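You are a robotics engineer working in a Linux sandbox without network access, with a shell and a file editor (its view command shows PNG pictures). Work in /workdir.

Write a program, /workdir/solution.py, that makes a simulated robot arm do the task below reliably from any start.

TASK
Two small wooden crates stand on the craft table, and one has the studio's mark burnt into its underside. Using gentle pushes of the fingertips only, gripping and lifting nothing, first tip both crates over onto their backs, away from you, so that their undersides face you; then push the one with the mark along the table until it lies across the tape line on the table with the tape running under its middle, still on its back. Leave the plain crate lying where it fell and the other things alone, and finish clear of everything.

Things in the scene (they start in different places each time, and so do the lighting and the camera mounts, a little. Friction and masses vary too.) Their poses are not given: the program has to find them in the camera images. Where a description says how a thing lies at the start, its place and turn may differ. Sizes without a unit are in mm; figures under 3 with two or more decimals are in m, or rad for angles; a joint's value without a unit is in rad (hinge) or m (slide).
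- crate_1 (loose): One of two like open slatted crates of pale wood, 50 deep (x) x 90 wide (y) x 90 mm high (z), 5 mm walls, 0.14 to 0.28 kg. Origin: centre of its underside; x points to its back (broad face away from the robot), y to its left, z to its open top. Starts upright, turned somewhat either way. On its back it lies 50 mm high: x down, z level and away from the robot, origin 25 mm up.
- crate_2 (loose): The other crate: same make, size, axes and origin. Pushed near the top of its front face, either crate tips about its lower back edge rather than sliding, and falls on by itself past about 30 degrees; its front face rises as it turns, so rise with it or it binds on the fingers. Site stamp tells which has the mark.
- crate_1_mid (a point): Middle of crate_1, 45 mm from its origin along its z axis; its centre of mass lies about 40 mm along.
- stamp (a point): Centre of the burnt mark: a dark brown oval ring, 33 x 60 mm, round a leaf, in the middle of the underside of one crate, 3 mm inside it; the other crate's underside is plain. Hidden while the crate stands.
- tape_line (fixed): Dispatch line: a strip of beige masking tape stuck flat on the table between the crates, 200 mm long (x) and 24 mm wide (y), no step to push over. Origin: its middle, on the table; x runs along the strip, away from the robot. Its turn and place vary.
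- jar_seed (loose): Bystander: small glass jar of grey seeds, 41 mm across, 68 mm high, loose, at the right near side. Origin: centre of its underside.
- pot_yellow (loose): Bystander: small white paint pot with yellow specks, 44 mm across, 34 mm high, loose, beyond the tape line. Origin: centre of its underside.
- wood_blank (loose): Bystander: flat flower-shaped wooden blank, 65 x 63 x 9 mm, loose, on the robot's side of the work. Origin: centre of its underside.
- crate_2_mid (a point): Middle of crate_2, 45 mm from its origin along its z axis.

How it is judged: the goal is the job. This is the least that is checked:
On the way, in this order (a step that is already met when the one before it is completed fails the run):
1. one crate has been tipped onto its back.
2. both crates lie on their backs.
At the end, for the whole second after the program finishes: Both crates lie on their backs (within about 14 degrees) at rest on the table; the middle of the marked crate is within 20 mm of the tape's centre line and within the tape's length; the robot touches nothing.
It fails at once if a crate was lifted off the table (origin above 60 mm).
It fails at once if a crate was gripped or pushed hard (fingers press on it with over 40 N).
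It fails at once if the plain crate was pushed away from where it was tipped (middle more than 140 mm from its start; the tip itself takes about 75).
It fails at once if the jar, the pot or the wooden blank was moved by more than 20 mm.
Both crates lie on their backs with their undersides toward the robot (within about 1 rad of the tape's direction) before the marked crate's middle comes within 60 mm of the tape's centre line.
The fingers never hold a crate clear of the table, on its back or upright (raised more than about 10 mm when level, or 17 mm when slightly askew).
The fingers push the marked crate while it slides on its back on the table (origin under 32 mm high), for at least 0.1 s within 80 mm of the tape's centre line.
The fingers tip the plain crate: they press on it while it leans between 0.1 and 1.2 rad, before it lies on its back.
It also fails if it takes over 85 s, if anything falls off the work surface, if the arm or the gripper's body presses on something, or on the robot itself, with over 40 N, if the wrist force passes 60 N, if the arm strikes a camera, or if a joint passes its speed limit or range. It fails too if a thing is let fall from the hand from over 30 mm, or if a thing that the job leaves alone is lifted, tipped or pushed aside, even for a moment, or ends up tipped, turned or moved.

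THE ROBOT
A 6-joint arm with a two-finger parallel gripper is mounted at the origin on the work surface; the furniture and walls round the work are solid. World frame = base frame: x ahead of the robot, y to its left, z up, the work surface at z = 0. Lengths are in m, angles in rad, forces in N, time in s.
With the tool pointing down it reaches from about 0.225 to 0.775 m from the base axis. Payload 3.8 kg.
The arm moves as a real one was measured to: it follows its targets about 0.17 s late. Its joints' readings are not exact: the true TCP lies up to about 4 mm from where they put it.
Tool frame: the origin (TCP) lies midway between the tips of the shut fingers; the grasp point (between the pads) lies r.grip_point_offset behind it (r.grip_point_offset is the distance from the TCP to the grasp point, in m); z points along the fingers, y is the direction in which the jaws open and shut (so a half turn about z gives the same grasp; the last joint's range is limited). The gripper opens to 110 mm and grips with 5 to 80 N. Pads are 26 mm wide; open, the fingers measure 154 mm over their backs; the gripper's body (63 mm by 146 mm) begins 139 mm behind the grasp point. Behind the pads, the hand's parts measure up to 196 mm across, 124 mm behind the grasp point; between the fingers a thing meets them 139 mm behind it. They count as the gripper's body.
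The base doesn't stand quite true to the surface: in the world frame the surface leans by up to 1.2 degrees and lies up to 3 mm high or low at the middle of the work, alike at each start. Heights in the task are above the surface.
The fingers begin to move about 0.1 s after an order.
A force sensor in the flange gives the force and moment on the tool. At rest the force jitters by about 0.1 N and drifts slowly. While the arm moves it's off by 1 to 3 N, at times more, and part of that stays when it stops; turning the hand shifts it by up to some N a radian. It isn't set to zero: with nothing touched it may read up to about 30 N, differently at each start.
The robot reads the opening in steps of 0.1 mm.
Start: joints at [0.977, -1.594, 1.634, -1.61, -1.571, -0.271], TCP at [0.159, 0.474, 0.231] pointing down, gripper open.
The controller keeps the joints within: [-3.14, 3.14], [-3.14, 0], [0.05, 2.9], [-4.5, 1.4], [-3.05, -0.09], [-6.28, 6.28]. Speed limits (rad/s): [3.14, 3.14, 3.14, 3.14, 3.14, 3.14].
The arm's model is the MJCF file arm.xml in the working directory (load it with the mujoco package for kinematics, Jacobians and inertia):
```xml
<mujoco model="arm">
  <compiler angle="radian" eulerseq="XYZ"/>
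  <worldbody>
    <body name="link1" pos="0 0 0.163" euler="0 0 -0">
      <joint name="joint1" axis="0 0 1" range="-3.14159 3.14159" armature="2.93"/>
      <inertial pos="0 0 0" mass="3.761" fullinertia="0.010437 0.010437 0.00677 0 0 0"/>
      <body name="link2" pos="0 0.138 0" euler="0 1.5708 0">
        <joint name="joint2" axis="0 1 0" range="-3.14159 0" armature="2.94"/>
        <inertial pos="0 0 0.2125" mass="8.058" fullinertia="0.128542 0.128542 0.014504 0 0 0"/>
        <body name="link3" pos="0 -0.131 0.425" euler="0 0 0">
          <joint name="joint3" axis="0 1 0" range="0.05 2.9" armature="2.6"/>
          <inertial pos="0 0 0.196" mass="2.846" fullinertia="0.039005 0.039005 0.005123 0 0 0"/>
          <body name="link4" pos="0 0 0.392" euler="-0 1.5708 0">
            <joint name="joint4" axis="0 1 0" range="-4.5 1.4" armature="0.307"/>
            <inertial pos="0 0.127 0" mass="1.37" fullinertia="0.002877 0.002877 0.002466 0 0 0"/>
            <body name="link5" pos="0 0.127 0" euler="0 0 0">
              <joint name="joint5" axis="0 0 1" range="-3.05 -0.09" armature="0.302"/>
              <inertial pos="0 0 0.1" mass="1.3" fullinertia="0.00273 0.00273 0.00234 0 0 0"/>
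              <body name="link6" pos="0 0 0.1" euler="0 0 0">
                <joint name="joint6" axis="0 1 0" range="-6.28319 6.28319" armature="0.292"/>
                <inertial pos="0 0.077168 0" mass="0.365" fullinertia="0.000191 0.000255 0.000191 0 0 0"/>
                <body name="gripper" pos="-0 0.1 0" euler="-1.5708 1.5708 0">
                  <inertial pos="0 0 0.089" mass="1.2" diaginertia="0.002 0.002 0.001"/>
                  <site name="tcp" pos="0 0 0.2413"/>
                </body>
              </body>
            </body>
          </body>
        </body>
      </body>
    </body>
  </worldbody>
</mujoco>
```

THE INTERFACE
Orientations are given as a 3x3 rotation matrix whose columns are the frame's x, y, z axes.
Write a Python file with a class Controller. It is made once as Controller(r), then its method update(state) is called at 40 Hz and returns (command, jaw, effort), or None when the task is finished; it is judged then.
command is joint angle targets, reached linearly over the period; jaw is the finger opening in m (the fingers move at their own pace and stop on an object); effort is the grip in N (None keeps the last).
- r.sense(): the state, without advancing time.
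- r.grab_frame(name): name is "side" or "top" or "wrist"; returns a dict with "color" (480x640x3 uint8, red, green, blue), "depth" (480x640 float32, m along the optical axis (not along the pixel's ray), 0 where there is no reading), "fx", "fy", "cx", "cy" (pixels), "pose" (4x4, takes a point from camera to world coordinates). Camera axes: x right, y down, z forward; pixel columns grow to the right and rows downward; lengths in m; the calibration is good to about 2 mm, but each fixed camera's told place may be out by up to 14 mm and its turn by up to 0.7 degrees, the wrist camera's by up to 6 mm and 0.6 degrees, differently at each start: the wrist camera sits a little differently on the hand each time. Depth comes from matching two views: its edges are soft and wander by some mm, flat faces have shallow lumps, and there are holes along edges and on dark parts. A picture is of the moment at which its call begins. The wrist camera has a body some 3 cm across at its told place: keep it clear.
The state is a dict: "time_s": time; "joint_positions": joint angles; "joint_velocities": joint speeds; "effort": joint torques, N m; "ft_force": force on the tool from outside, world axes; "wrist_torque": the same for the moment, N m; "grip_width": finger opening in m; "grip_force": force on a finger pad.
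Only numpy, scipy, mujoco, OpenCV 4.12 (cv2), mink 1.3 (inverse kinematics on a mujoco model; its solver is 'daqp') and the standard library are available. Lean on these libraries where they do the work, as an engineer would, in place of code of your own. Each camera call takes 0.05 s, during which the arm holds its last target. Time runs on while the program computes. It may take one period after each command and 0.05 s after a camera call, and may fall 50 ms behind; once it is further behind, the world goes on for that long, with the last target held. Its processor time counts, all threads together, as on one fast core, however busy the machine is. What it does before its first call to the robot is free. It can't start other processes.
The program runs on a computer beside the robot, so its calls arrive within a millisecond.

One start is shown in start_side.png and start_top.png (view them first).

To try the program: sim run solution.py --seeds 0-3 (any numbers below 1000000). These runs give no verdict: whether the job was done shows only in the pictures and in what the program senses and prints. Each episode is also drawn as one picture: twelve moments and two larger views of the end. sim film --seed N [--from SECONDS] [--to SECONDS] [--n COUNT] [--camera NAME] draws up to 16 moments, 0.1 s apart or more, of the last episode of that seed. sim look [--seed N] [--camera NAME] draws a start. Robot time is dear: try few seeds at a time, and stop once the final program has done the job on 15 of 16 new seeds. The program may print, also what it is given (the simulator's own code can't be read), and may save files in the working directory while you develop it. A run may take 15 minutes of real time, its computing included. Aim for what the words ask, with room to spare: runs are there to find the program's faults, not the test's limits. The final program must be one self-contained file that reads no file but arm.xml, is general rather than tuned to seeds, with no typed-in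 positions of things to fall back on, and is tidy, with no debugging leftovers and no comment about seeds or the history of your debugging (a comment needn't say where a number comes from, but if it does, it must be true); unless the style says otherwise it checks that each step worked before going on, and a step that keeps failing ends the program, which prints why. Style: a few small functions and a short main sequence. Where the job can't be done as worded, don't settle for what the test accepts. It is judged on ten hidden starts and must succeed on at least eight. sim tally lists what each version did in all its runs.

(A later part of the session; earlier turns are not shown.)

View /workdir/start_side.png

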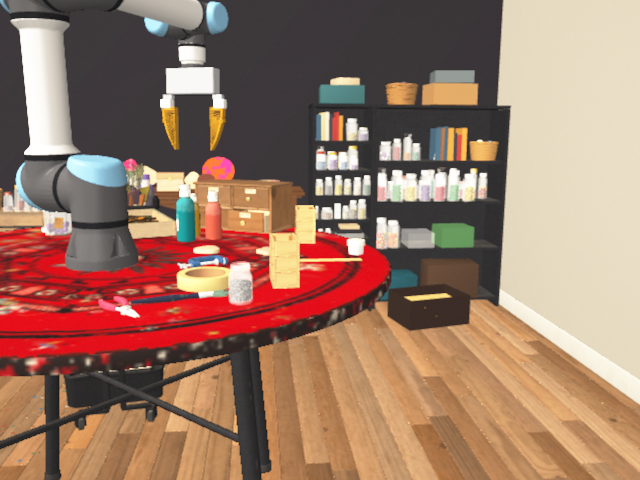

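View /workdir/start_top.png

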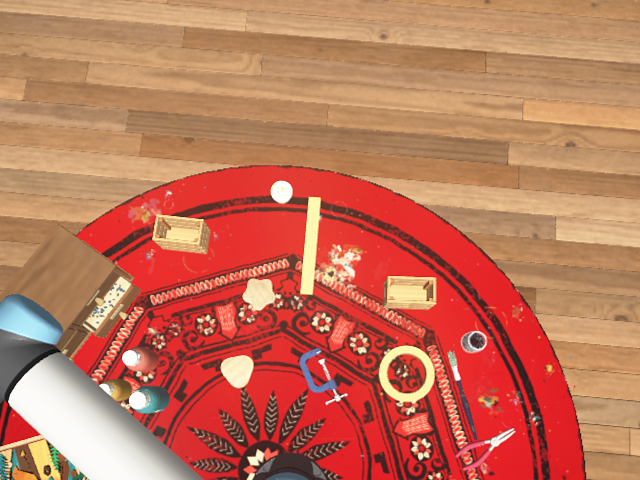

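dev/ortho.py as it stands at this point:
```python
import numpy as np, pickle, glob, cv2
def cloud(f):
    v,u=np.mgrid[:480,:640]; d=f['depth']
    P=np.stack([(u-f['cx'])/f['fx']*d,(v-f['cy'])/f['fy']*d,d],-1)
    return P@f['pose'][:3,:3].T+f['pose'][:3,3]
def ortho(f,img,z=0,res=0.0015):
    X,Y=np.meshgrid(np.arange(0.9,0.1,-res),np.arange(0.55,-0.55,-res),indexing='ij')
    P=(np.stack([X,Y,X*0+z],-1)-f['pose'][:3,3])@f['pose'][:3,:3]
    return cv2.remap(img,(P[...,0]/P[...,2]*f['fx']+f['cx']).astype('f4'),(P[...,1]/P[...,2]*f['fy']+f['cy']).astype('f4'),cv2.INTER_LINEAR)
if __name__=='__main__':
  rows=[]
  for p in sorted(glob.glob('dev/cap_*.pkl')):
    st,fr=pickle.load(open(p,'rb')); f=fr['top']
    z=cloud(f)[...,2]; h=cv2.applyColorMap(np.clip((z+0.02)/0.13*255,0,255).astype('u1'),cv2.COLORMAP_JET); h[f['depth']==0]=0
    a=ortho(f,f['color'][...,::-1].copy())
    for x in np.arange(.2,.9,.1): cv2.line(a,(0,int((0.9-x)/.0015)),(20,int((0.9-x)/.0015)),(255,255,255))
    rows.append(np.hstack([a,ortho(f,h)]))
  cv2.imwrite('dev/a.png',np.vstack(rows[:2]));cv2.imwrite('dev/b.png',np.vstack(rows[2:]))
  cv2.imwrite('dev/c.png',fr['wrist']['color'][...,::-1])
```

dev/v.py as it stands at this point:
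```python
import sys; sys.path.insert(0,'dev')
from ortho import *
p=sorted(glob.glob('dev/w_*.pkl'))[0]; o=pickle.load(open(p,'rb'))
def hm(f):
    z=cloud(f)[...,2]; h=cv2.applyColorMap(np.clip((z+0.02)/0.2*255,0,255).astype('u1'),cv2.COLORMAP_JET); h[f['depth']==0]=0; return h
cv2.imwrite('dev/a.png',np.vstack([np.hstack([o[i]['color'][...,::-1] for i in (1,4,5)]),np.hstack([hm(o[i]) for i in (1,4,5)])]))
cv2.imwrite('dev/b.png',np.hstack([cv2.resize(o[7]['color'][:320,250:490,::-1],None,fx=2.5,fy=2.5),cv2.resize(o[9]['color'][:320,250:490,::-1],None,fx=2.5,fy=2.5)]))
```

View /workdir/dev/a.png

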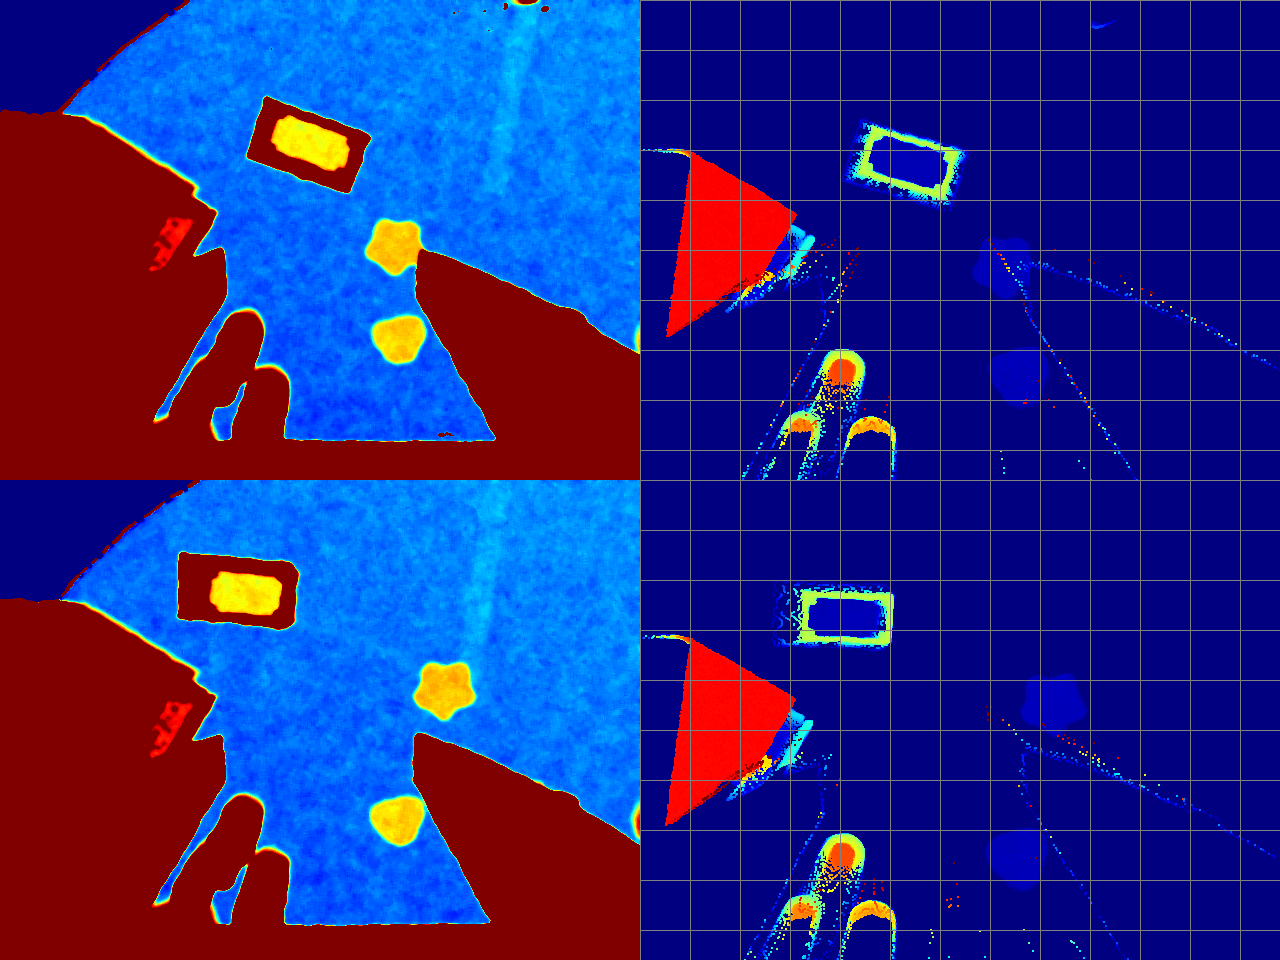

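```bash
cd /workdir; cat > solution.py <<'E'
"""Tip two crates onto their backs, then push the marked one onto the tape line.

Places and directions on the table are complex numbers (x + iy); directions have length 1.
"""
from collections import namedtuple

import cv2
import mink
import mujoco
import numpy as np
from scipy import ndimage
from scipy.spatial.transform import Rotation

RATE = 40
DEEP, WIDE, TALL = 0.050, 0.090, 0.090     # a crate standing upright
TAPE_LENGTH, TAPE_WIDTH = 0.200, 0.024
HALF_PAD = 0.013                           # from the TCP to the fingers' flat side
FINGER_BULK = ((0.005, 0.014), (0.045, 0.026), (0.080, 0.040))  # (height, thickness above it)
CAMERA_BACK = 0.082                        # the wrist camera sits this far along the tool's -x
OPEN, HOVER = 0.110, 0.200                 # jaw opening and TCP height for looking and travel
STANDOFF = 0.015                           # gap to a crate when the fingers come down
FORCE_LIMIT = 15.0
ON_TAPE = 0.008
TRIES = 3
CELL, GRID_CORNER, GRID_SHAPE = 0.002, 0.15 - 0.55j, (320, 550)  # map of the work ahead

# heading: the level axis that points away from the robot
Crate = namedtuple("Crate", "middle heading upright")
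Tape = namedtuple("Tape", "middle heading")
# slip: angle from the pushing direction to the crate's travel; turn: its rotation over the stroke
Stroke = namedtuple("Stroke", "direction jaw slip turn length")


class Failed(Exception):
    """A step that did not work; the message says why."""


def turned(angle):
    return np.exp(1j * angle)


def local(place, thing):
    """A place in a crate's or the tape's own frame."""
    return (place - thing.middle) / thing.heading


def cell_of(place):
    offset = (place - GRID_CORNER) / CELL
    return tuple(np.clip(np.rint(part).astype(int), 0, size - 1)
                 for part, size in zip((offset.real, offset.imag), GRID_SHAPE))


# ---------------------------------------------------------------- seeing

class View:
    """A camera frame, with each pixel's place and its height above the fitted table."""

    def __init__(self, frame, shift=0j, hand_depth=0.0):
        self.frame, self.rotation = frame, frame["pose"][:3, :3]
        self.origin = frame["pose"][:3, 3] + [shift.real, shift.imag, 0]
        depth = cv2.medianBlur(frame["depth"], 5)
        self.valid = cv2.erode(np.uint8(depth > hand_depth), np.ones((3, 3))) > 0
        self.valid &= cv2.dilate(np.uint8((depth > 0) & (depth <= hand_depth)), np.ones((15, 15))) == 0
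        self.smooth = cv2.morphologyEx(depth, cv2.MORPH_GRADIENT, np.ones((3, 3))) < 0.012
        v, u = np.indices(depth.shape)
        rays = np.dstack([(u - frame["cx"]) / frame["fx"], (v - frame["cy"]) / frame["fy"], np.ones_like(u)])
        points = (rays * depth[..., None]) @ self.rotation.T + self.origin
        self.place = points[..., 0] + 1j * points[..., 1]
        table = points[self.valid & (abs(points[..., 2]) < 0.04)][::20]
        self.plane, basis = np.array([0, 0, np.median(table[:, 2])]), np.c_[table[:, :2], np.ones(len(table))]
        for band in (0.015, 0.008, 0.004):
            near = abs(basis @ self.plane - table[:, 2]) < band
            self.plane = np.linalg.lstsq(basis[near], table[near, 2], rcond=None)[0]
        self.height = points[..., 2] - self.table_z(self.place)

    def table_z(self, place):
        return self.plane[0] * place.real + self.plane[1] * place.imag + self.plane[2]

    def sample(self, image, place, height):
        """What an image of this view shows at the given places and heights above the table."""
        p = (np.dstack([place.real, place.imag, self.table_z(place) + height]) - self.origin) @ self.rotation
        u = p[..., 0] / p[..., 2] * self.frame["fx"] + self.frame["cx"]
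        v = p[..., 1] / p[..., 2] * self.frame["fy"] + self.frame["cy"]
        return cv2.remap(np.float32(image), np.float32(u), np.float32(v), cv2.INTER_LINEAR)


def find_boxes(view, mask, length, tolerance):
    """(middle, heading) of the blobs whose outline is `length` long and a crate wide."""
    labels, _ = ndimage.label(cv2.dilate(np.uint8(mask), np.ones((5, 5))))
    for label in np.flatnonzero(np.bincount(labels[mask], minlength=1) > 150):
        place = view.place[mask & (labels == label)]
        (x, y), size, degrees = cv2.minAreaRect(np.float32(np.c_[place.real, place.imag]))
        quarters = round(degrees / 90)
        along, across = size[::-1] if quarters % 2 else size
        if abs(along - length) < tolerance and abs(across - WIDE) < tolerance:
            yield complex(x, y), turned(np.radians(degrees - 90 * quarters))


def find_standing_crates(view):
    """Rough poses of the two upright crates in the top camera's view, the left one first."""
    hue, saturation, _ = cv2.split(cv2.cvtColor(view.frame["color"], cv2.COLOR_RGB2HSV))
    wood = (hue > 10) & (hue < 35) & (saturation > 30)
    boxes = find_boxes(view, view.valid & wood & (view.height > 0.045), DEEP, 0.022)
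    crates = [Crate(*box, True) for box in boxes if box[0].real > 0.25]
    if len(crates) != 2:
        raise Failed(f"saw {len(crates)} standing crates instead of two")
    return sorted(crates, key=lambda crate: -crate.middle.imag)


def find_crate(view, near):
    """The crate, upright or lying, close to a place in a wrist view; None if there is none."""
    for upright, top, length in ((True, TALL, DEEP), (False, DEEP, TALL)):
        mask = view.valid & (abs(view.height - top) < 0.007) & (abs(view.place - near) < 0.16)
        for middle, heading in find_boxes(view, mask, length, 0.010):
            if abs(middle - near) < 0.09:
                return Crate(middle, heading, upright)
    return None


def find_tape(view, near, reach):
    """Best match, within `reach` of a place, of a pale strip that has darker table on both sides."""
    flat = view.valid & (abs(view.height) < 0.012)
    pale = np.where(flat, view.frame["color"][..., 1], 0)
    long, wide = round(TAPE_LENGTH / CELL), round(TAPE_WIDTH / CELL)
    steps = np.arange(-reach - TAPE_LENGTH / 2, reach + TAPE_LENGTH / 2, CELL)
    best, tape = 60, None
    for heading in turned(np.radians(np.arange(-25, 26))):
        place = near + heading * (steps[:, None] + 1j * steps)
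        image = view.sample(pale, place, 0)
        strip, around = (ndimage.uniform_filter(image, (long + 1, w + 1), mode="constant")
                         for w in (wide, 2 * wide))
        contrast = 2 * (strip - around)
        if contrast.max() > best:
            best, tape = contrast.max(), Tape(place.flat[contrast.argmax()], heading)
    if tape is None:
        raise Failed("could not see the tape line")
    return tape


def mark_strength(view, crate):
    """The share of the middle of a lying crate's underside that is much darker than its wood."""
    up, across = np.mgrid[-0.018:0.018:0.001, -0.036:0.036:0.001]
    place = crate.middle + crate.heading * (-TALL / 2 + 1j * across)
    face = view.sample(view.frame["color"][..., 1], place, DEEP / 2 + up)
    return np.mean(face < 0.65 * np.percentile(face, 80))


def map_room(views, crate):
    """For each height in FINGER_BULK, a map of the distance to anything higher, bar the crate."""
    tops = np.zeros(GRID_SHAPE, np.float32)
    for view in views:
        own = local(view.place, crate)
        other = np.maximum(abs(own.real) - (DEEP if crate.upright else TALL) / 2, abs(own.imag) - WIDE / 2) > 0.010
        seen = view.valid & view.smooth & other & (view.height > FINGER_BULK[0][0])
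        np.maximum.at(tops, cell_of(view.place[seen]), view.height[seen])
    return [CELL * ndimage.distance_transform_edt(cv2.medianBlur(tops, 3) <= height) for height, _ in FINGER_BULK]


# ---------------------------------------------------------------- planning

def finger_clearance(room, tcp, direction, jaw):
    """Distance from the downward fingers to the nearest obstacle."""
    gaps = [distances[cell_of(tcp + direction * (side + 1j * share * (jaw / 2 + bulk)))]
            for distances, (_, bulk) in zip(room, FINGER_BULK)
            for side in (-HALF_PAD, HALF_PAD) for share in (-1, 0, 1)]
    return np.min(gaps, axis=0)


def follow(start, stroke, share):
    """The crate's middle and the pushing direction after a share of a stroke."""
    turn = stroke.turn * share
    chord = stroke.length * share * np.sinc(turn / 2 / np.pi)
    return start + chord * stroke.direction * turned(stroke.slip + turn / 2), stroke.direction * turned(turn)


def stroke_clearance(room, start, stroke):
    """The least distance to an obstacle of the fingers and of the crate's outline on a stroke."""
    middle, direction = follow(start, stroke, np.linspace(0, 1, 13)[:, None])
    tcp = middle - direction * (WIDE / 2 + HALF_PAD)
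    tcp[0] -= direction[0] * STANDOFF
    outline = WIDE / 2 * np.outer(1j ** np.arange(4), 1 + 1j * np.linspace(-1, 0.5, 4)).reshape(-1, 1, 1)
    crate_gap = room[0][cell_of(middle[1:] + direction[1:] * outline)].min(axis=(0, 1))
    return np.minimum(crate_gap, finger_clearance(room, tcp, direction, stroke.jaw).min(axis=0))


def random_strokes(rng, direction, length):
    """Strokes on which friction keeps the crate seated against both fingertips."""
    jaw = rng.choice([0.06, 0.06, 0.04, 0.02], len(length))
    slip = rng.uniform(-0.25, 0.25, len(length))
    # The push's line of action must pass between the fingertips; 0.06 is the friction's lever arm.
    lever = rng.uniform(-0.6, 0.6, len(length)) * jaw / 2
    curvature = (lever - WIDE / 2 * np.tan(slip)) / 0.06 ** 2
    return Stroke(direction, jaw, slip, curvature * length, length)


def plan_stroke(room, crate, tape, count=6000):
    """The next stroke of the best sampled plan: an optional one along the tape, then one onto it."""
    rng = np.random.default_rng(0)
    detour = rng.random(count) < 0.75
    first = random_strokes(rng, crate.heading * rng.choice([-1, 1], count), detour * rng.uniform(0.015, 0.09, count))
    start, heading = follow(crate.middle, first, 1)[0], crate.heading * turned(first.turn)
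    offset = local(start, tape).imag
    last = random_strokes(rng, -1j * np.sign(offset) * heading, abs(offset) + 1e-6)
    for _ in range(6):
        stretch = np.clip(offset / (offset - local(follow(start, last, 1)[0], tape).imag), 0.8, 1.25)
        last = last._replace(length=last.length * stretch, turn=last.turn * stretch)
    end = local(follow(start, last, 1)[0], tape)
    skew = np.angle(heading * turned(last.turn) / tape.heading)
    gap = np.minimum(stroke_clearance(room, start, last),
                     np.where(detour, stroke_clearance(room, crate.middle, first), np.inf))
    cost = ((np.maximum(0.028 - gap, 0) / 0.008) ** 2 + (end.real / 0.04) ** 2 + (skew / 0.2) ** 2
            + (last.slip / 0.4) ** 2 + (0.06 - last.jaw) / 0.04 + 1.5 * detour)
    cost[(gap < 0.004) | (abs(end.imag) > 0.002) | (abs(end.real) > 0.07) | (abs(skew) > 0.6)] = np.inf
    best = cost.argmin()
    if np.isinf(cost[best]):
        raise Failed("found no clear way to the tape line")
    return Stroke(*(field[best] for field in (first if detour[best] else last)))


# ---------------------------------------------------------------- moving

class Arm:
    """Cartesian moves, as generators of commands. A pose is [x, y, z, yaw, outward tilt]."""

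    def __init__(self, robot):
        self.robot, self.jaw, self.camera_error = robot, OPEN, 0j
        self.kinematics = mink.Configuration(mujoco.MjModel.from_xml_path("arm.xml"))
        self.task = mink.FrameTask("tcp", "site", position_cost=1.0, orientation_cost=1.0)
        self.state = robot.sense()
        self.kinematics.update(self.state["joint_positions"])
        tool = self.kinematics.get_transform_frame_to_world("tcp", "site").as_matrix()
        self.pose = np.r_[tool[:3, 3], np.arctan2(tool[1, 0], tool[0, 0]), 0]

    def command(self, pose):
        self.pose = np.array(pose)
        rotation = Rotation.from_euler("xyz", [np.pi, -pose[4], pose[3]]).as_matrix()
        self.task.set_target(mink.SE3.from_rotation_and_translation(mink.SO3.from_matrix(rotation), self.pose[:3]))
        for _ in range(2):
            self.kinematics.integrate_inplace(mink.solve_ik(self.kinematics, [self.task], 1.0, "daqp", 1e-8), 1.0)
        return self.kinematics.q, self.jaw, 5.0

    def trace(self, poses, speed):
        """Pass through the poses with a soft start and stop; give up on meeting a hard resistance."""
        poses = np.vstack([self.pose, poses])
        legs = np.diff(poses, axis=0)
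        durations = np.maximum(np.linalg.norm(legs[:, :3], axis=1) / speed, abs(legs[:, 3:]).max(axis=1) / 1.3)
        times = np.r_[0, np.cumsum(durations)]
        pace = np.convolve(np.ones(int(times[-1] * RATE) + 1), np.hanning(20))
        rest = self.state["ft_force"]
        for time in np.cumsum(pace) / pace.sum() * times[-1]:
            if self.pose[2] < HOVER - 0.01 and speed < 0.2 and np.linalg.norm(self.state["ft_force"] - rest) > FORCE_LIMIT:
                raise Failed("the fingers met a hard resistance")
            yield self.command([np.interp(time, times, column) for column in poses.T])

    def move(self, place, z, yaw, tilt=0.0, speed=0.3):
        yield from self.trace([[place.real, place.imag, z, yaw, tilt]], speed)
        yield from self.wait(0.2)

    def rise(self):
        yield from self.trace([[*self.pose[:2], HOVER, *self.pose[3:]]], 0.25)

    def wait(self, seconds):
        for _ in range(round(seconds * RATE)):
            yield self.command(self.pose)

    def look(self, place, z=HOVER, yaw=0.0, tilt=0.0):
        """Move the open hand to a pose and return the wrist camera's view from rest."""
        self.jaw = OPEN
        yield from self.move(place, z, yaw, tilt)
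        for _ in range(RATE):
            if abs(self.state["joint_positions"] - self.kinematics.q).max() < 0.0005:
                break
            yield self.command(self.pose)
        return View(self.robot.grab_frame("wrist"), -self.camera_error * turned(yaw), hand_depth=0.26)


# ---------------------------------------------------------------- the steps

def locate(arm, near, yaw=0.0):
    """Look straight down on a crate; returns it and the view."""
    for _ in range(TRIES):
        view = yield from arm.look(near + (CAMERA_BACK - 0.01) * turned(yaw), yaw=yaw)
        crate = find_crate(view, near)
        if crate:
            return crate, view
    raise Failed(f"could not find the crate near {near:.2f}")


def calibrate(arm, crate):
    """Views from opposite hand turns disagree by twice the wrist camera's mounting error."""
    reverse, _ = yield from locate(arm, crate.middle, yaw=-np.pi)
    forward, _ = yield from locate(arm, crate.middle)
    arm.camera_error = (forward.middle - reverse.middle) / 2


def tip(arm, crate, view):
    """Push high on the front face, along the arc it makes about the lower back edge."""
    room, yaw = map_room([view], crate), np.angle(crate.heading)
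    # Offsets from that edge in the upright plane: forward + i * up.
    arc = (-DEEP + 0.074j) * turned(-np.radians(np.linspace(0, 46, 24)))
    arc = np.r_[arc[0] + STANDOFF * (arc[0] - arc[1]) / (arc[1] - arc[0]).real, arc]
    paths = [crate.middle + crate.heading * (DEEP / 2 + arc.real - HALF_PAD + 1j * aside)
             for aside in (0, -0.008, 0.008, -0.016, 0.016)]
    path = max(paths, key=lambda p: min(finger_clearance(room, p, crate.heading, 0).min(), 0.012))
    z = view.table_z(crate.middle) + arc.imag
    arm.jaw = 0.0
    yield from arm.move(path[0], HOVER, yaw)
    yield from arm.wait(0.5)
    yield from arm.move(path[0], z[0], yaw, speed=0.15)
    yield from arm.trace([[p.real, p.imag, height, yaw, 0] for p, height in zip(path, z)], 0.035)
    yield from arm.wait(0.3)
    yield from arm.rise()


def lay_down(arm, crate):
    """Tip a crate until it is seen lying; returns it as it lies."""
    crate, view = yield from locate(arm, crate.middle)
    for _ in range(TRIES):
        yield from tip(arm, crate, view)
        crate, view = yield from locate(arm, crate.middle + crate.heading * (DEEP + TALL) / 2)
        if not crate.upright:
            return crate
    raise Failed("a crate would not tip over")


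def choose_marked(arm, crates):
    """Look at both undersides, more steeply if need be, and return the crate with the mark."""
    for back in (0.12, 0.15, 0.09):
        strengths = []
        for crate in crates:
            face = crate.middle - crate.heading * TALL / 2
            view = yield from arm.look(face - back, tilt=0.35)
            strengths.append(mark_strength(view, crate))
        if max(strengths) > 0.1 and max(strengths) > 2 * min(strengths):
            return crates[np.argmax(strengths)]
    raise Failed("could not tell which crate has the mark")


def push(arm, crate, stroke, table_z):
    """Carry out one stroke with the two fingertips spread on the crate's side, and let go."""
    middle, direction = follow(crate.middle, stroke, np.linspace(0, 1, 30))
    path = middle - direction * (WIDE / 2 + HALF_PAD)
    yaws = np.unwrap(np.angle(direction * np.sign(stroke.direction.real)))
    z = table_z(path) + 0.025
    start, end = path[0] - direction[0] * STANDOFF, path[-1] - direction[-1] * STANDOFF
    arm.jaw = stroke.jaw
    yield from arm.move(start, HOVER, yaws[0])
    yield from arm.move(start, z[0], yaws[0], speed=0.15)
    yield from arm.move(path[0], z[0], yaws[0], speed=0.03)
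    yield from arm.trace(np.c_[path.real, path.imag, z, yaws, 0 * z], 0.06)
    yield from arm.wait(0.2)
    yield from arm.move(end, z[-1], yaws[-1], speed=0.06)
    yield from arm.rise()


def dispatch(arm, crate, tape):
    """Push a lying crate, looking again after each stroke, until the tape is under its middle."""
    views = []
    for place in (crate.middle, tape.middle + CAMERA_BACK):
        views.append((yield from arm.look(place, z=HOVER + 0.05)))
    tape = find_tape(views[-1], tape.middle, 0.05)
    room = map_room(views, crate)
    for _ in range(TRIES + 1):
        stroke = plan_stroke(room, crate, tape)
        yield from push(arm, crate, stroke, views[-1].table_z)
        crate, _ = yield from locate(arm, follow(crate.middle, stroke, 1)[0])
        if crate.upright:
            raise Failed("the marked crate is no longer on its back")
        error = local(crate.middle, tape)
        if abs(error.imag) < ON_TAPE and abs(error.real) < TAPE_LENGTH / 2 - 0.02:
            return error
    raise Failed("could not get the marked crate onto the tape line")


def job(arm):
    try:
        top = View(arm.robot.grab_frame("top"))
        left, right = find_standing_crates(top)
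        tape = find_tape(top, (left.middle + right.middle) / 2, 0.12)
        yield from calibrate(arm, left)
        left = yield from lay_down(arm, left)
        right = yield from lay_down(arm, right)
        marked = yield from choose_marked(arm, [right, left])
        error = yield from dispatch(arm, marked, tape)
        print(f"Done: the marked crate's middle is {abs(error.imag) * 1000:.0f} mm from the tape's centre line.")
    except Failed as reason:
        print(f"Stopped: {reason}.")
        yield from arm.rise()
    yield from arm.wait(0.3)


class Controller:
    def __init__(self, r):
        self.arm = Arm(r)
        self.commands = job(self.arm)

    def update(self, state):
        self.arm.state = state
        return next(self.commands, None)
E
cat > dev/mk.py <<'E'
# builds an instrumented copy of solution.py
s=open('/workdir/solution.py').read()
s+='''
import pickle as _pk, time as _tm
_A=[None]; _F=[]; _L=[]
def _fmt(o):
    if isinstance(o,Crate): return 'Crate(%.4f %.4f yaw %.3f up=%d)'%(o.middle.real,o.middle.imag,np.angle(o.heading),o.upright)
    if isinstance(o,Tape): return 'Tape(%.4f %.4f yaw %.3f)'%(o.middle.real,o.middle.imag,np.angle(o.heading))
    if isinstance(o,Stroke): return 'Stroke(dir %.2f jaw %.2f slip %.2f turn %.2f len %.3f)'%(np.angle(o.direction),*o[1:])
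    if isinstance(o,list): return ' '.join(map(_fmt,o))
    return str(o)
def _wrap(n):
    f=globals()[n]
    def g(*a,**k):
        o=f(*a,**k); x=''
        if n=='plan_stroke':
            e,d=follow(a[1].middle,o,1); x=' -> %.4f %.4f yaw %.3f gap %.3f'%(e.real,e.imag,np.angle(a[1].heading)+o.turn,stroke_clearance(a[0],a[1].middle,Stroke(*[np.array([v]) for v in o]))[0]); _F.append(('plan',a,o))
        if n=='mark_strength': _F.append(('mark',a[0].frame,tuple(a[1]),a[0].origin))
        print('%.1f'%_A[0].state['time_s'],n,_fmt(o),x); return o
    globals()[n]=g
for _n in ('find_standing_crates','find_crate','find_tape','mark_strength','plan_stroke'): _wrap(_n)
def _wg(n):
    f=globals()[n]
    def g(*a,**k):
        i=len(_L); t=_A[0].state['time_s']; o=yield from f(*a,**k); L=np.array(_L[i:]); L=L[L[:,1]<.12][:,2:]
        print('%.1f-%.1f'%(t,_A[0].state['time_s']),n,'peak dF %.1f'%np.linalg.norm(L-L[0],axis=1).max()); return o
    globals()[n]=g
_wg('tip');_wg('push')
_V=View
class View(_V):
    def __init__(s,f,*a,**k): _F.append(('view',f,a,k)); _V.__init__(s,f,*a,**k)
_C=Controller
class Controller(_C):
    def update(s,st):
        _A[0]=s.arm; _L.append([st['time_s'],s.arm.pose[2],*st['ft_force']]); o=_C.update(s,st)
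        if o is None:
            print('camera error',np.round(s.arm.camera_error,4))
            F=[(('plan',(f[1][0],tuple(f[1][1]),tuple(f[1][2])),tuple(f[2])) if f[0]=='plan' else f) for f in _F]
            n='/workdir/dev/r_%d.pkl'%(_tm.time()*1000); _pk.dump((F,_L),open(n,'wb')); print(n)
        return o
'''
open('/workdir/dev/dbg.py','w').write(s)
E
python dev/mk.py
cat > dev/t.py <<'E'
import sys,glob,pickle,time; sys.path.insert(0,'.')
from solution import *
for p in sorted(glob.glob('dev/cap_*.pkl'))+sorted(glob.glob('dev/w_*.pkl')):
    o=pickle.load(open(p,'rb')); f=o[1]['top'] if 'cap' in p else o[0]
    t=time.time(); v=View(f); c=find_standing_crates(v); tp=find_tape(v,(c[0].middle+c[1].middle)/2,.12); print(np.round([c[0].middle,c[1].middle,tp.middle,np.angle(tp.heading)],3),time.time()-t)
    if 'w_' in p:
        v=View(o[1],hand_depth=.26); cr=find_crate(v,c[0].middle); print(cr); t=time.time(); room=map_room([v],cr); 
        print(find_tape(View(o[4],hand_depth=.26),tp.middle,.05)); print(plan_stroke(room,Crate(cr.middle+.07*cr.heading,cr.heading,False),tp),time.time()-t)
E
python dev/t.py
```

```text
[ 0.466+0.253j  0.434-0.13j   0.491+0.033j -0.017+0.j   ] 0.10555887222290039
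[ 0.412+0.226j  0.387-0.238j  0.468+0.005j -0.017+0.j   ] 0.09030580520629883
[0.425+0.186j 0.446-0.171j 0.495+0.052j 0.105+0.j   ] 0.08052825927734375
[ 0.42 +0.27j   0.405-0.21j   0.453+0.066j -0.052+0.j   ] 0.07876801490783691
[ 0.435+0.236j  0.424-0.243j  0.485+0.037j -0.035+0.j   ] 0.08756685256958008
Crate(middle=(0.4373546540737152+0.23303069174289703j), heading=np.complex128(0.9588213232482897-0.28400998236751934j), upright=True)
Tape(middle=np.complex128(0.4851115957441782+0.04073608936496377j), heading=np.complex128(0.9993908270190958-0.03489949670250097j))
Stroke(direction=np.complex128(-0.28400998236751934-0.9588213232482897j), jaw=np.float64(0.06), slip=np.float64(0.03298399572083516), turn=np.float64(0.2727403341134054), length=np.float64(0.17815818778568865)) 0.18810248374938965
[ 0.459+0.306j  0.436-0.156j  0.471+0.068j -0.035+0.j   ] 0.08473515510559082
Crate(middle=(0.46266329288482666+0.29438695311546326j), heading=np.complex128(0.9992058944245942-0.039844454408949355j), upright=True)
Tape(middle=np.complex128(0.4812530333355143+0.06152937647552554j), heading=np.complex128(0.9998476951563913-0.01745240643728351j))
Stroke(direction=np.complex128(-0.039844454408949355-0.9992058944245942j), jaw=np.float64(0.06), slip=np.float64(-0.17965941830554155), turn=np.float64(-0.0002549002104036661), length=np.float64(0.2298061770612744)) 0.1473686695098877
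```

```bash
cd /workdir; sim run dev/dbg.py --seeds 0-1
```

```text
seed 0: ran (45.64 s, 0.24 s of it while the program computed)
  peaks (forces smoothed over 0.04 s; joint_speed as a share of its limit): {'wrist_N': 2.03, 'joint_speed': 0.48}
  printed:
    0.0 find_standing_crates Crate(0.4253 0.1864 yaw -0.176 up=1) Crate(0.4461 -0.1709 yaw 0.030 up=1) 
    0.0 find_tape Tape(0.4954 0.0522 yaw 0.105) 
    2.1 find_crate Crate(0.4128 0.1810 yaw -0.170 up=1) 
    5.4 find_crate Crate(0.4216 0.1850 yaw -0.177 up=1) 
    6.2 find_crate Crate(0.4168 0.1827 yaw -0.177 up=1) 
    6.2-13.7 tip peak dF 2.2
    14.9 find_crate Crate(0.4863 0.1698 yaw -0.172 up=0) 
    16.8 find_crate Crate(0.4406 -0.1717 yaw 0.034 up=1) 
    16.8-24.3 tip peak dF 2.0
    25.5 find_crate Crate(0.5115 -0.1701 yaw 0.037 up=0) 
    27.2 mark_strength 0.0 
    29.3 mark_strength 0.4047067901234568 
    32.1 find_tape Tape(0.4934 0.0520 yaw 0.105) 
    32.1 plan_stroke Stroke(dir -1.74 jaw 0.06 slip 0.03 turn 0.29 len 0.119)  -> 0.4865 0.0513 yaw 0.116 gap 0.030
    32.1-41.8 push peak dF 3.9
    44.0 find_crate Crate(0.4860 0.0506 yaw 0.108 up=0) 
    Done: the marked crate's middle is 1 mm from the tape's centre line.
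    camera error (0.0044+0.002j)
    /workdir/dev/r_1799214092891.pkl
seed 1: ran (50.23 s, 0.25 s of it while the program computed)
  peaks (forces smoothed over 0.04 s; joint_speed as a share of its limit): {'wrist_N': 2.84, 'joint_speed': 0.49}
  printed:
    0.0 find_standing_crates Crate(0.4200 0.2699 yaw 0.112 up=1) Crate(0.4054 -0.2104 yaw 0.120 up=1) 
    0.0 find_tape Tape(0.4527 0.0657 yaw -0.052) 
    1.9 find_crate Crate(0.4283 0.2516 yaw 0.145 up=1) 
    5.2 find_crate Crate(0.4351 0.2463 yaw 0.131 up=1) 
    6.0 find_crate Crate(0.4313 0.2485 yaw 0.125 up=1) 
    6.0-13.4 tip peak dF 2.2
    14.6 find_crate Crate(0.5024 0.2577 yaw 0.129 up=0) 
    17.1 find_crate Crate(0.4150 -0.2279 yaw 0.067 up=1) 
    17.1-24.5 tip peak dF 2.5
    25.7 find_crate Crate(0.4877 -0.2222 yaw 0.063 up=0) 
    27.4 mark_strength 0.36419753086419754 
    29.8 mark_strength 0.0 
    34.1 find_tape Tape(0.4677 0.0469 yaw -0.052) 
    34.1 plan_stroke Stroke(dir 1.63 jaw 0.06 slip 0.03 turn -0.07 len 0.269)  -> 0.4725 0.0466 yaw -0.002 gap 0.030
    34.1-46.5 push peak dF 3.8
    48.6 find_crate Crate(0.4722 0.0460 yaw -0.008 up=0) 
    Done: the marked crate's middle is 1 mm from the tape's centre line.
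    camera error (0.0034-0.0026j)
    /workdir/dev/r_1799214095210.pkl
seed 0 drawn, picture: /workdir/pics/film_8_0.png
seed 1 drawn, picture: /workdir/pics/film_8_1.png
2 run
```

View /workdir/pics/film_8_1.png

```bash
cd /workdir; sim film --seed 1 --from 19.5 --to 24 --n 16 --camera side; cat > dev/s.py <<'E'
import sys,glob,pickle; sys.path.insert(0,'.')
from solution import *
rows=[]
for p in sorted(glob.glob('dev/r_*.pkl'))[-int(sys.argv[1]):]:
    F,L=pickle.load(open(p,'rb')); M=[f for f in F if f[0]=='mark'][:2]; pl=[f for f in F if f[0]=='plan'][0]
    room=pl[1][0]; im=np.dstack([np.uint8(np.clip(r/.03,0,1)*255) for r in room])[::-1,::-1]
    rows.append(np.hstack([m[1]['color'][...,::-1] for m in M]+[cv2.resize(im,(825,480))]))
cv2.imwrite('dev/a.png',np.vstack(rows))
E
python dev/s.py 2
```

View /workdir/dev/a.png

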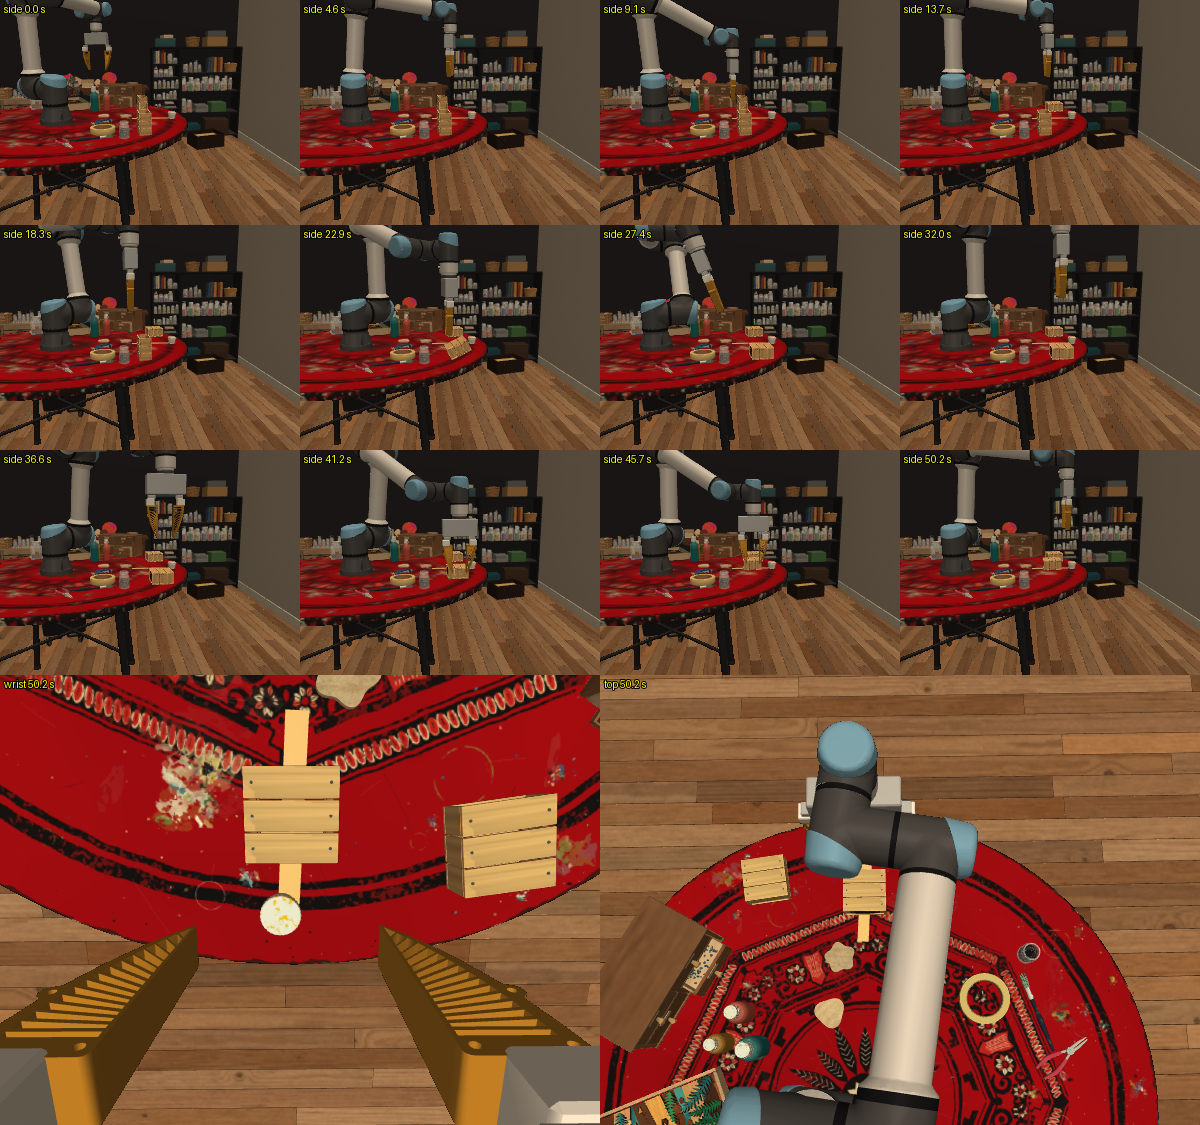

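```text
picture: /workdir/pics/part_0_1.png
```

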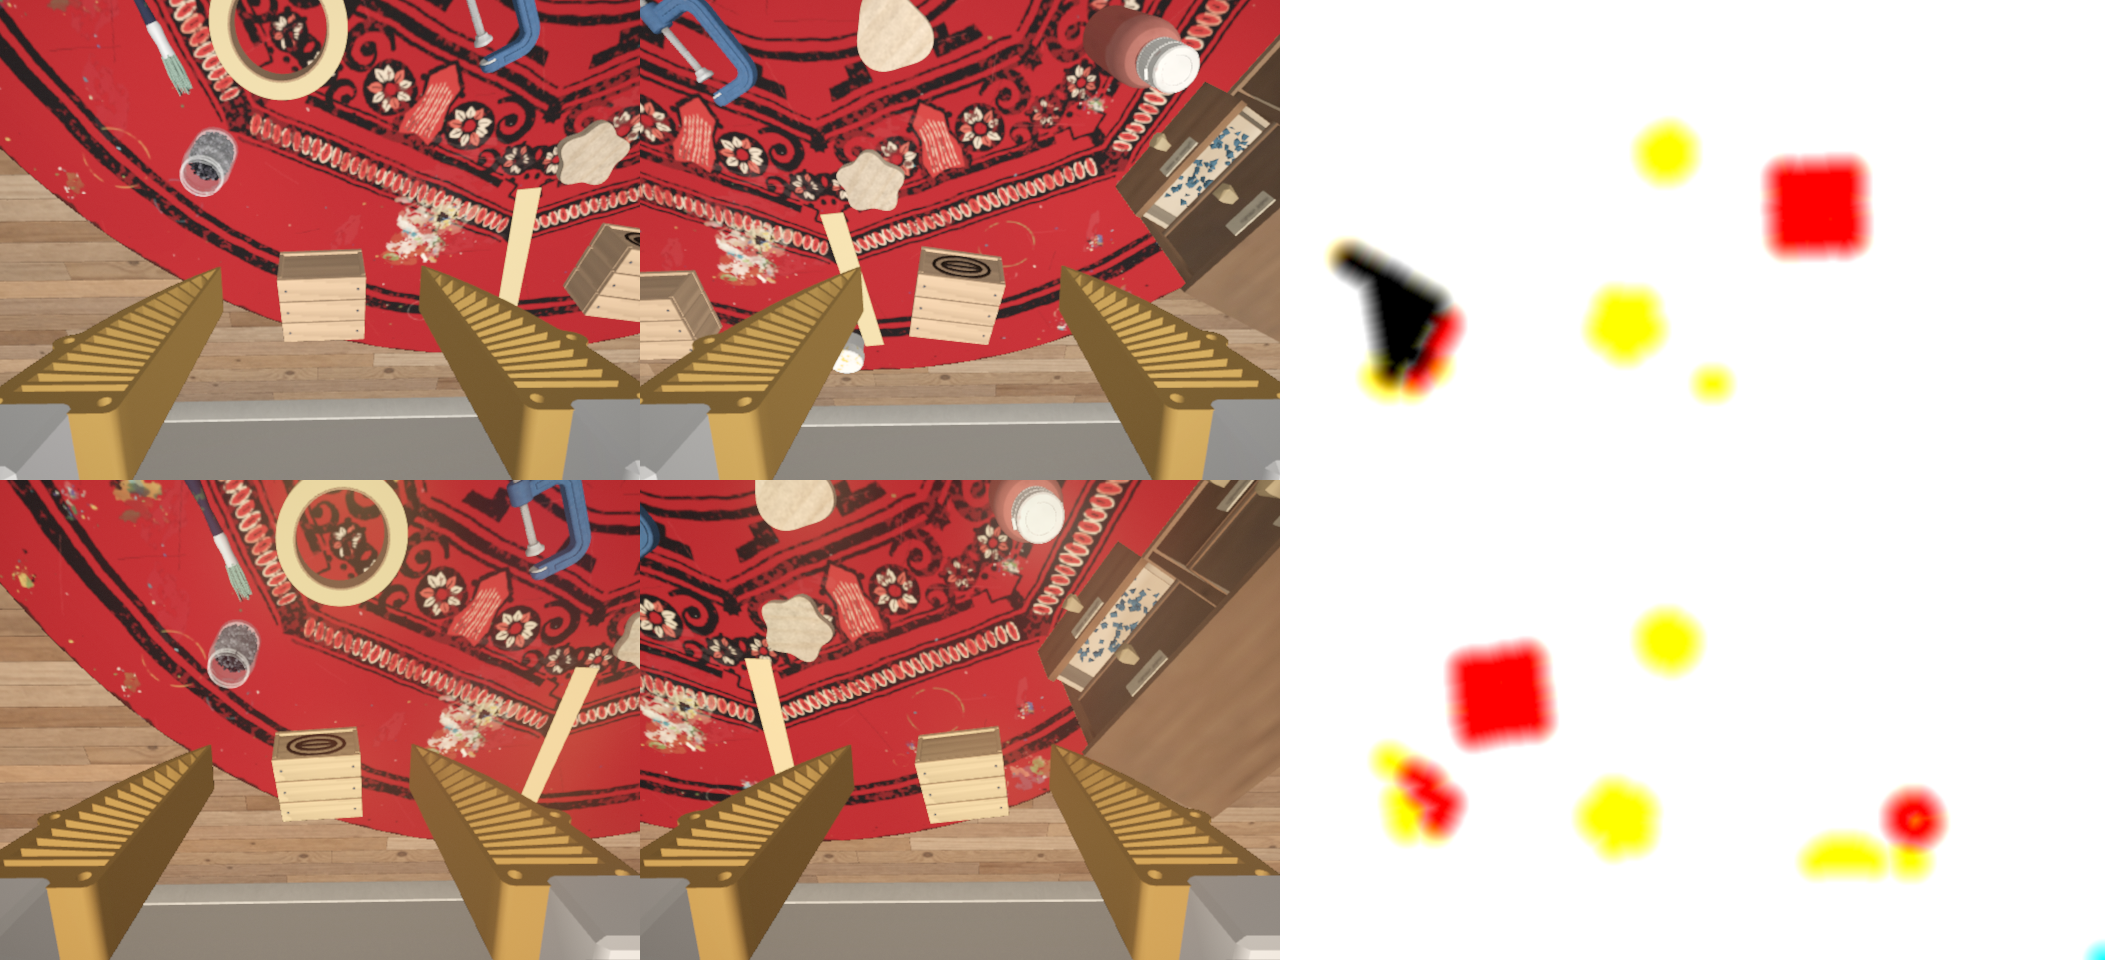

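```bash
cd /workdir; python - <<'E'
s=open('solution.py').read()
s=s.replace('''shift=0j, hand_depth=0.0):''','''shift=0j):''')
s=s.replace('''        self.valid = cv2.erode(np.uint8(depth > hand_depth), np.ones((3, 3))) > 0
        self.valid &= cv2.dilate(np.uint8((depth > 0) & (depth <= hand_depth)), np.ones((15, 15))) == 0
''','')
s=s.replace('''        table = points[self.valid''','''        robot = cv2.dilate(np.uint8((depth > 0) & (points[..., 2] > HOVER - 0.025)), np.ones((15, 15)))
        self.valid = (cv2.erode(depth, np.ones((3, 3))) > 0) & (robot == 0)
        table = points[self.valid''')
s=s.replace(", hand_depth=0.26)",")")
s=s.replace("for back in (0.12, 0.15, 0.09):","for back in (0.11, 0.12, 0.09):").replace("more steeply if need be","from other angles if need be")
open('solution.py','w').write(s)
E
cat > dev/mc.py <<'E'
import sys; sys.path.insert(0,'.')
from solution import *
import solution as S
rng=np.random.default_rng(1); U=rng.uniform
I,J=np.indices(GRID_SHAPE); G=GRID_CORNER+CELL*(I+1j*J)
def box(c,h,a,b): l=(G-c)/h; return (abs(l.real)<a)&(abs(l.imag)<b)
class R:
    def sense(s): return dict(joint_positions=np.array([0.977,-1.594,1.634,-1.61,-1.571,-0.271]),ft_force=np.zeros(3))
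res=[];kin=[]
for n in range(250):
    up=[Crate(complex(U(.385,.48),U(.16,.30)),turned(U(-.33,.33)),True),Crate(complex(U(.385,.47),U(-.25,-.12)),turned(U(-.33,.33)),True)]
    ly=[Crate(c.middle+.071*c.heading,c.heading,False) for c in up]
    tape=Tape(complex(U(.465,.5),U(0,.07)),turned(U(-.15,.15)))
    bl=complex(U(.34,.41),U(.04,.12)); pot=complex(U(.595,.62),U(.02,.09)); jar=complex(U(.32,.38),U(-.34,-.27))
    if min(abs(local(c.middle,tape).imag) for c in ly)<.1: continue
    k=n%2; T=np.zeros(GRID_SHAPE); T[abs(G-bl)<.034]=.009; T[abs(G-pot)<.023]=.034; T[abs(G-jar)<.022]=.068
    e=turned(np.radians(60)); T[box(.385+.345j+e*(.06+.1j),e,.06,.1)]=.139;T[box(.36+.326j+e*(.02+.05j),e,.02,.05)]=.06
    if any((box(c.middle,c.heading,.035,.055)&(T>0)).any() for c in up) or any((box(c.middle,c.heading,.052,.052)&(T>0)).any() for c in ly): continue
    T[box(ly[1-k].middle,ly[1-k].heading,.046,.046)]=.05
    room=[CELL*ndimage.distance_transform_edt(T<=h) for h,_ in FINGER_BULK]
    c=ly[k]; gaps=[]; ok=0; strokes=[]
    try:
        for i in range(4):
            st=plan_stroke(room,c,tape); strokes.append((c,st)); gaps.append(stroke_clearance(room,c.middle,Stroke(*[np.array([v]) for v in st]))[0])
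            c=Crate(follow(c.middle,st,1)[0],c.heading*turned(st.turn),False)
            if abs(local(c.middle,tape).imag)<.008: ok=1;break
    except Failed: pass
    res.append((ok,len(gaps),min(gaps,default=0),abs(np.angle(c.heading/tape.heading)),abs(local(c.middle,tape).real)))
    if not ok or len(gaps)>2 or min(gaps)<.01: print(n,ok,np.round(gaps,3),np.round([ly[k].middle,np.angle(ly[k].heading),tape.middle,np.angle(tape.heading),bl,pot,jar],2))
    if n%5==0 and ok:
        a=Arm(R()); Q=[]; cam=[]
        def run(g):
            for q,_,_ in g:
                Q.append(q.copy()); d=a.kinematics.data; t=a.kinematics.get_transform_frame_to_world('tcp','site').as_matrix(); p=t[:3,:3]@[-.082,0,-.222]+t[:3,3]
                def seg(A,B): u=np.clip((p-A)@(B-A)/((B-A)@(B-A)),0,1); return np.linalg.norm(A+u*(B-A)-p)
                cam.append((seg(d.xpos[2],d.xpos[2]+d.xmat[2].reshape(3,3)@[0,0,.425]),seg(d.xpos[3],d.xpos[4]),np.linalg.norm(t[:3,3]-a.pose[:3])))
        run(a.move(up[0].middle-.072,HOVER,-np.pi)); run(a.move(up[0].middle+.072,HOVER,0))
        for c in ly: run(a.move(c.middle+.072,HOVER,0))
        for c in ly[::-1]: run(a.move(c.middle-c.heading*.045-.12,HOVER,0,.35))
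        run(a.move(ly[k].middle,.25,0)); run(a.move(tape.middle+.082,.25,0))
        for c,st in strokes: run(push(a,c,st,lambda p:0*p.real)); run(a.move(follow(c.middle,st,1)[0]+.072,HOVER,0))
        Q=np.array(Q); cam=np.array(cam); kin.append(np.r_[abs(np.diff(Q,axis=0)).max()*40,cam.min(0)[:2],cam[:,2].max(),Q.min(0),Q.max(0)])
r=np.array(res); print(len(r),r[:,0].mean(),np.bincount(r[:,1].astype(int))); print(np.percentile(r[r[:,0]>0,2:],[0,5,50,95,100],axis=0).round(3))
print(np.min(kin,0).round(3),np.max(kin,0).round(3),sep='\n')
E
python dev/mc.py
```

View /workdir/pics/part_0_1.png

```text
214 1.0 [  0 188  26]
[[0.016 0.    0.   ]
 [0.022 0.002 0.001]
 [0.03  0.02  0.009]
 [0.05  0.099 0.032]
 [0.066 0.166 0.043]]
[ 1.317  0.235  0.143  0.    -1.395 -2.567  1.174 -2.172 -1.761 -5.466
  0.977 -1.379  2.256 -1.558 -1.278  0.085]
[ 1.988  0.286  0.152  0.    -1.    -2.243  1.457 -2.152 -1.613 -4.113
  0.977 -1.071  2.317 -1.475 -1.226  0.401]
```

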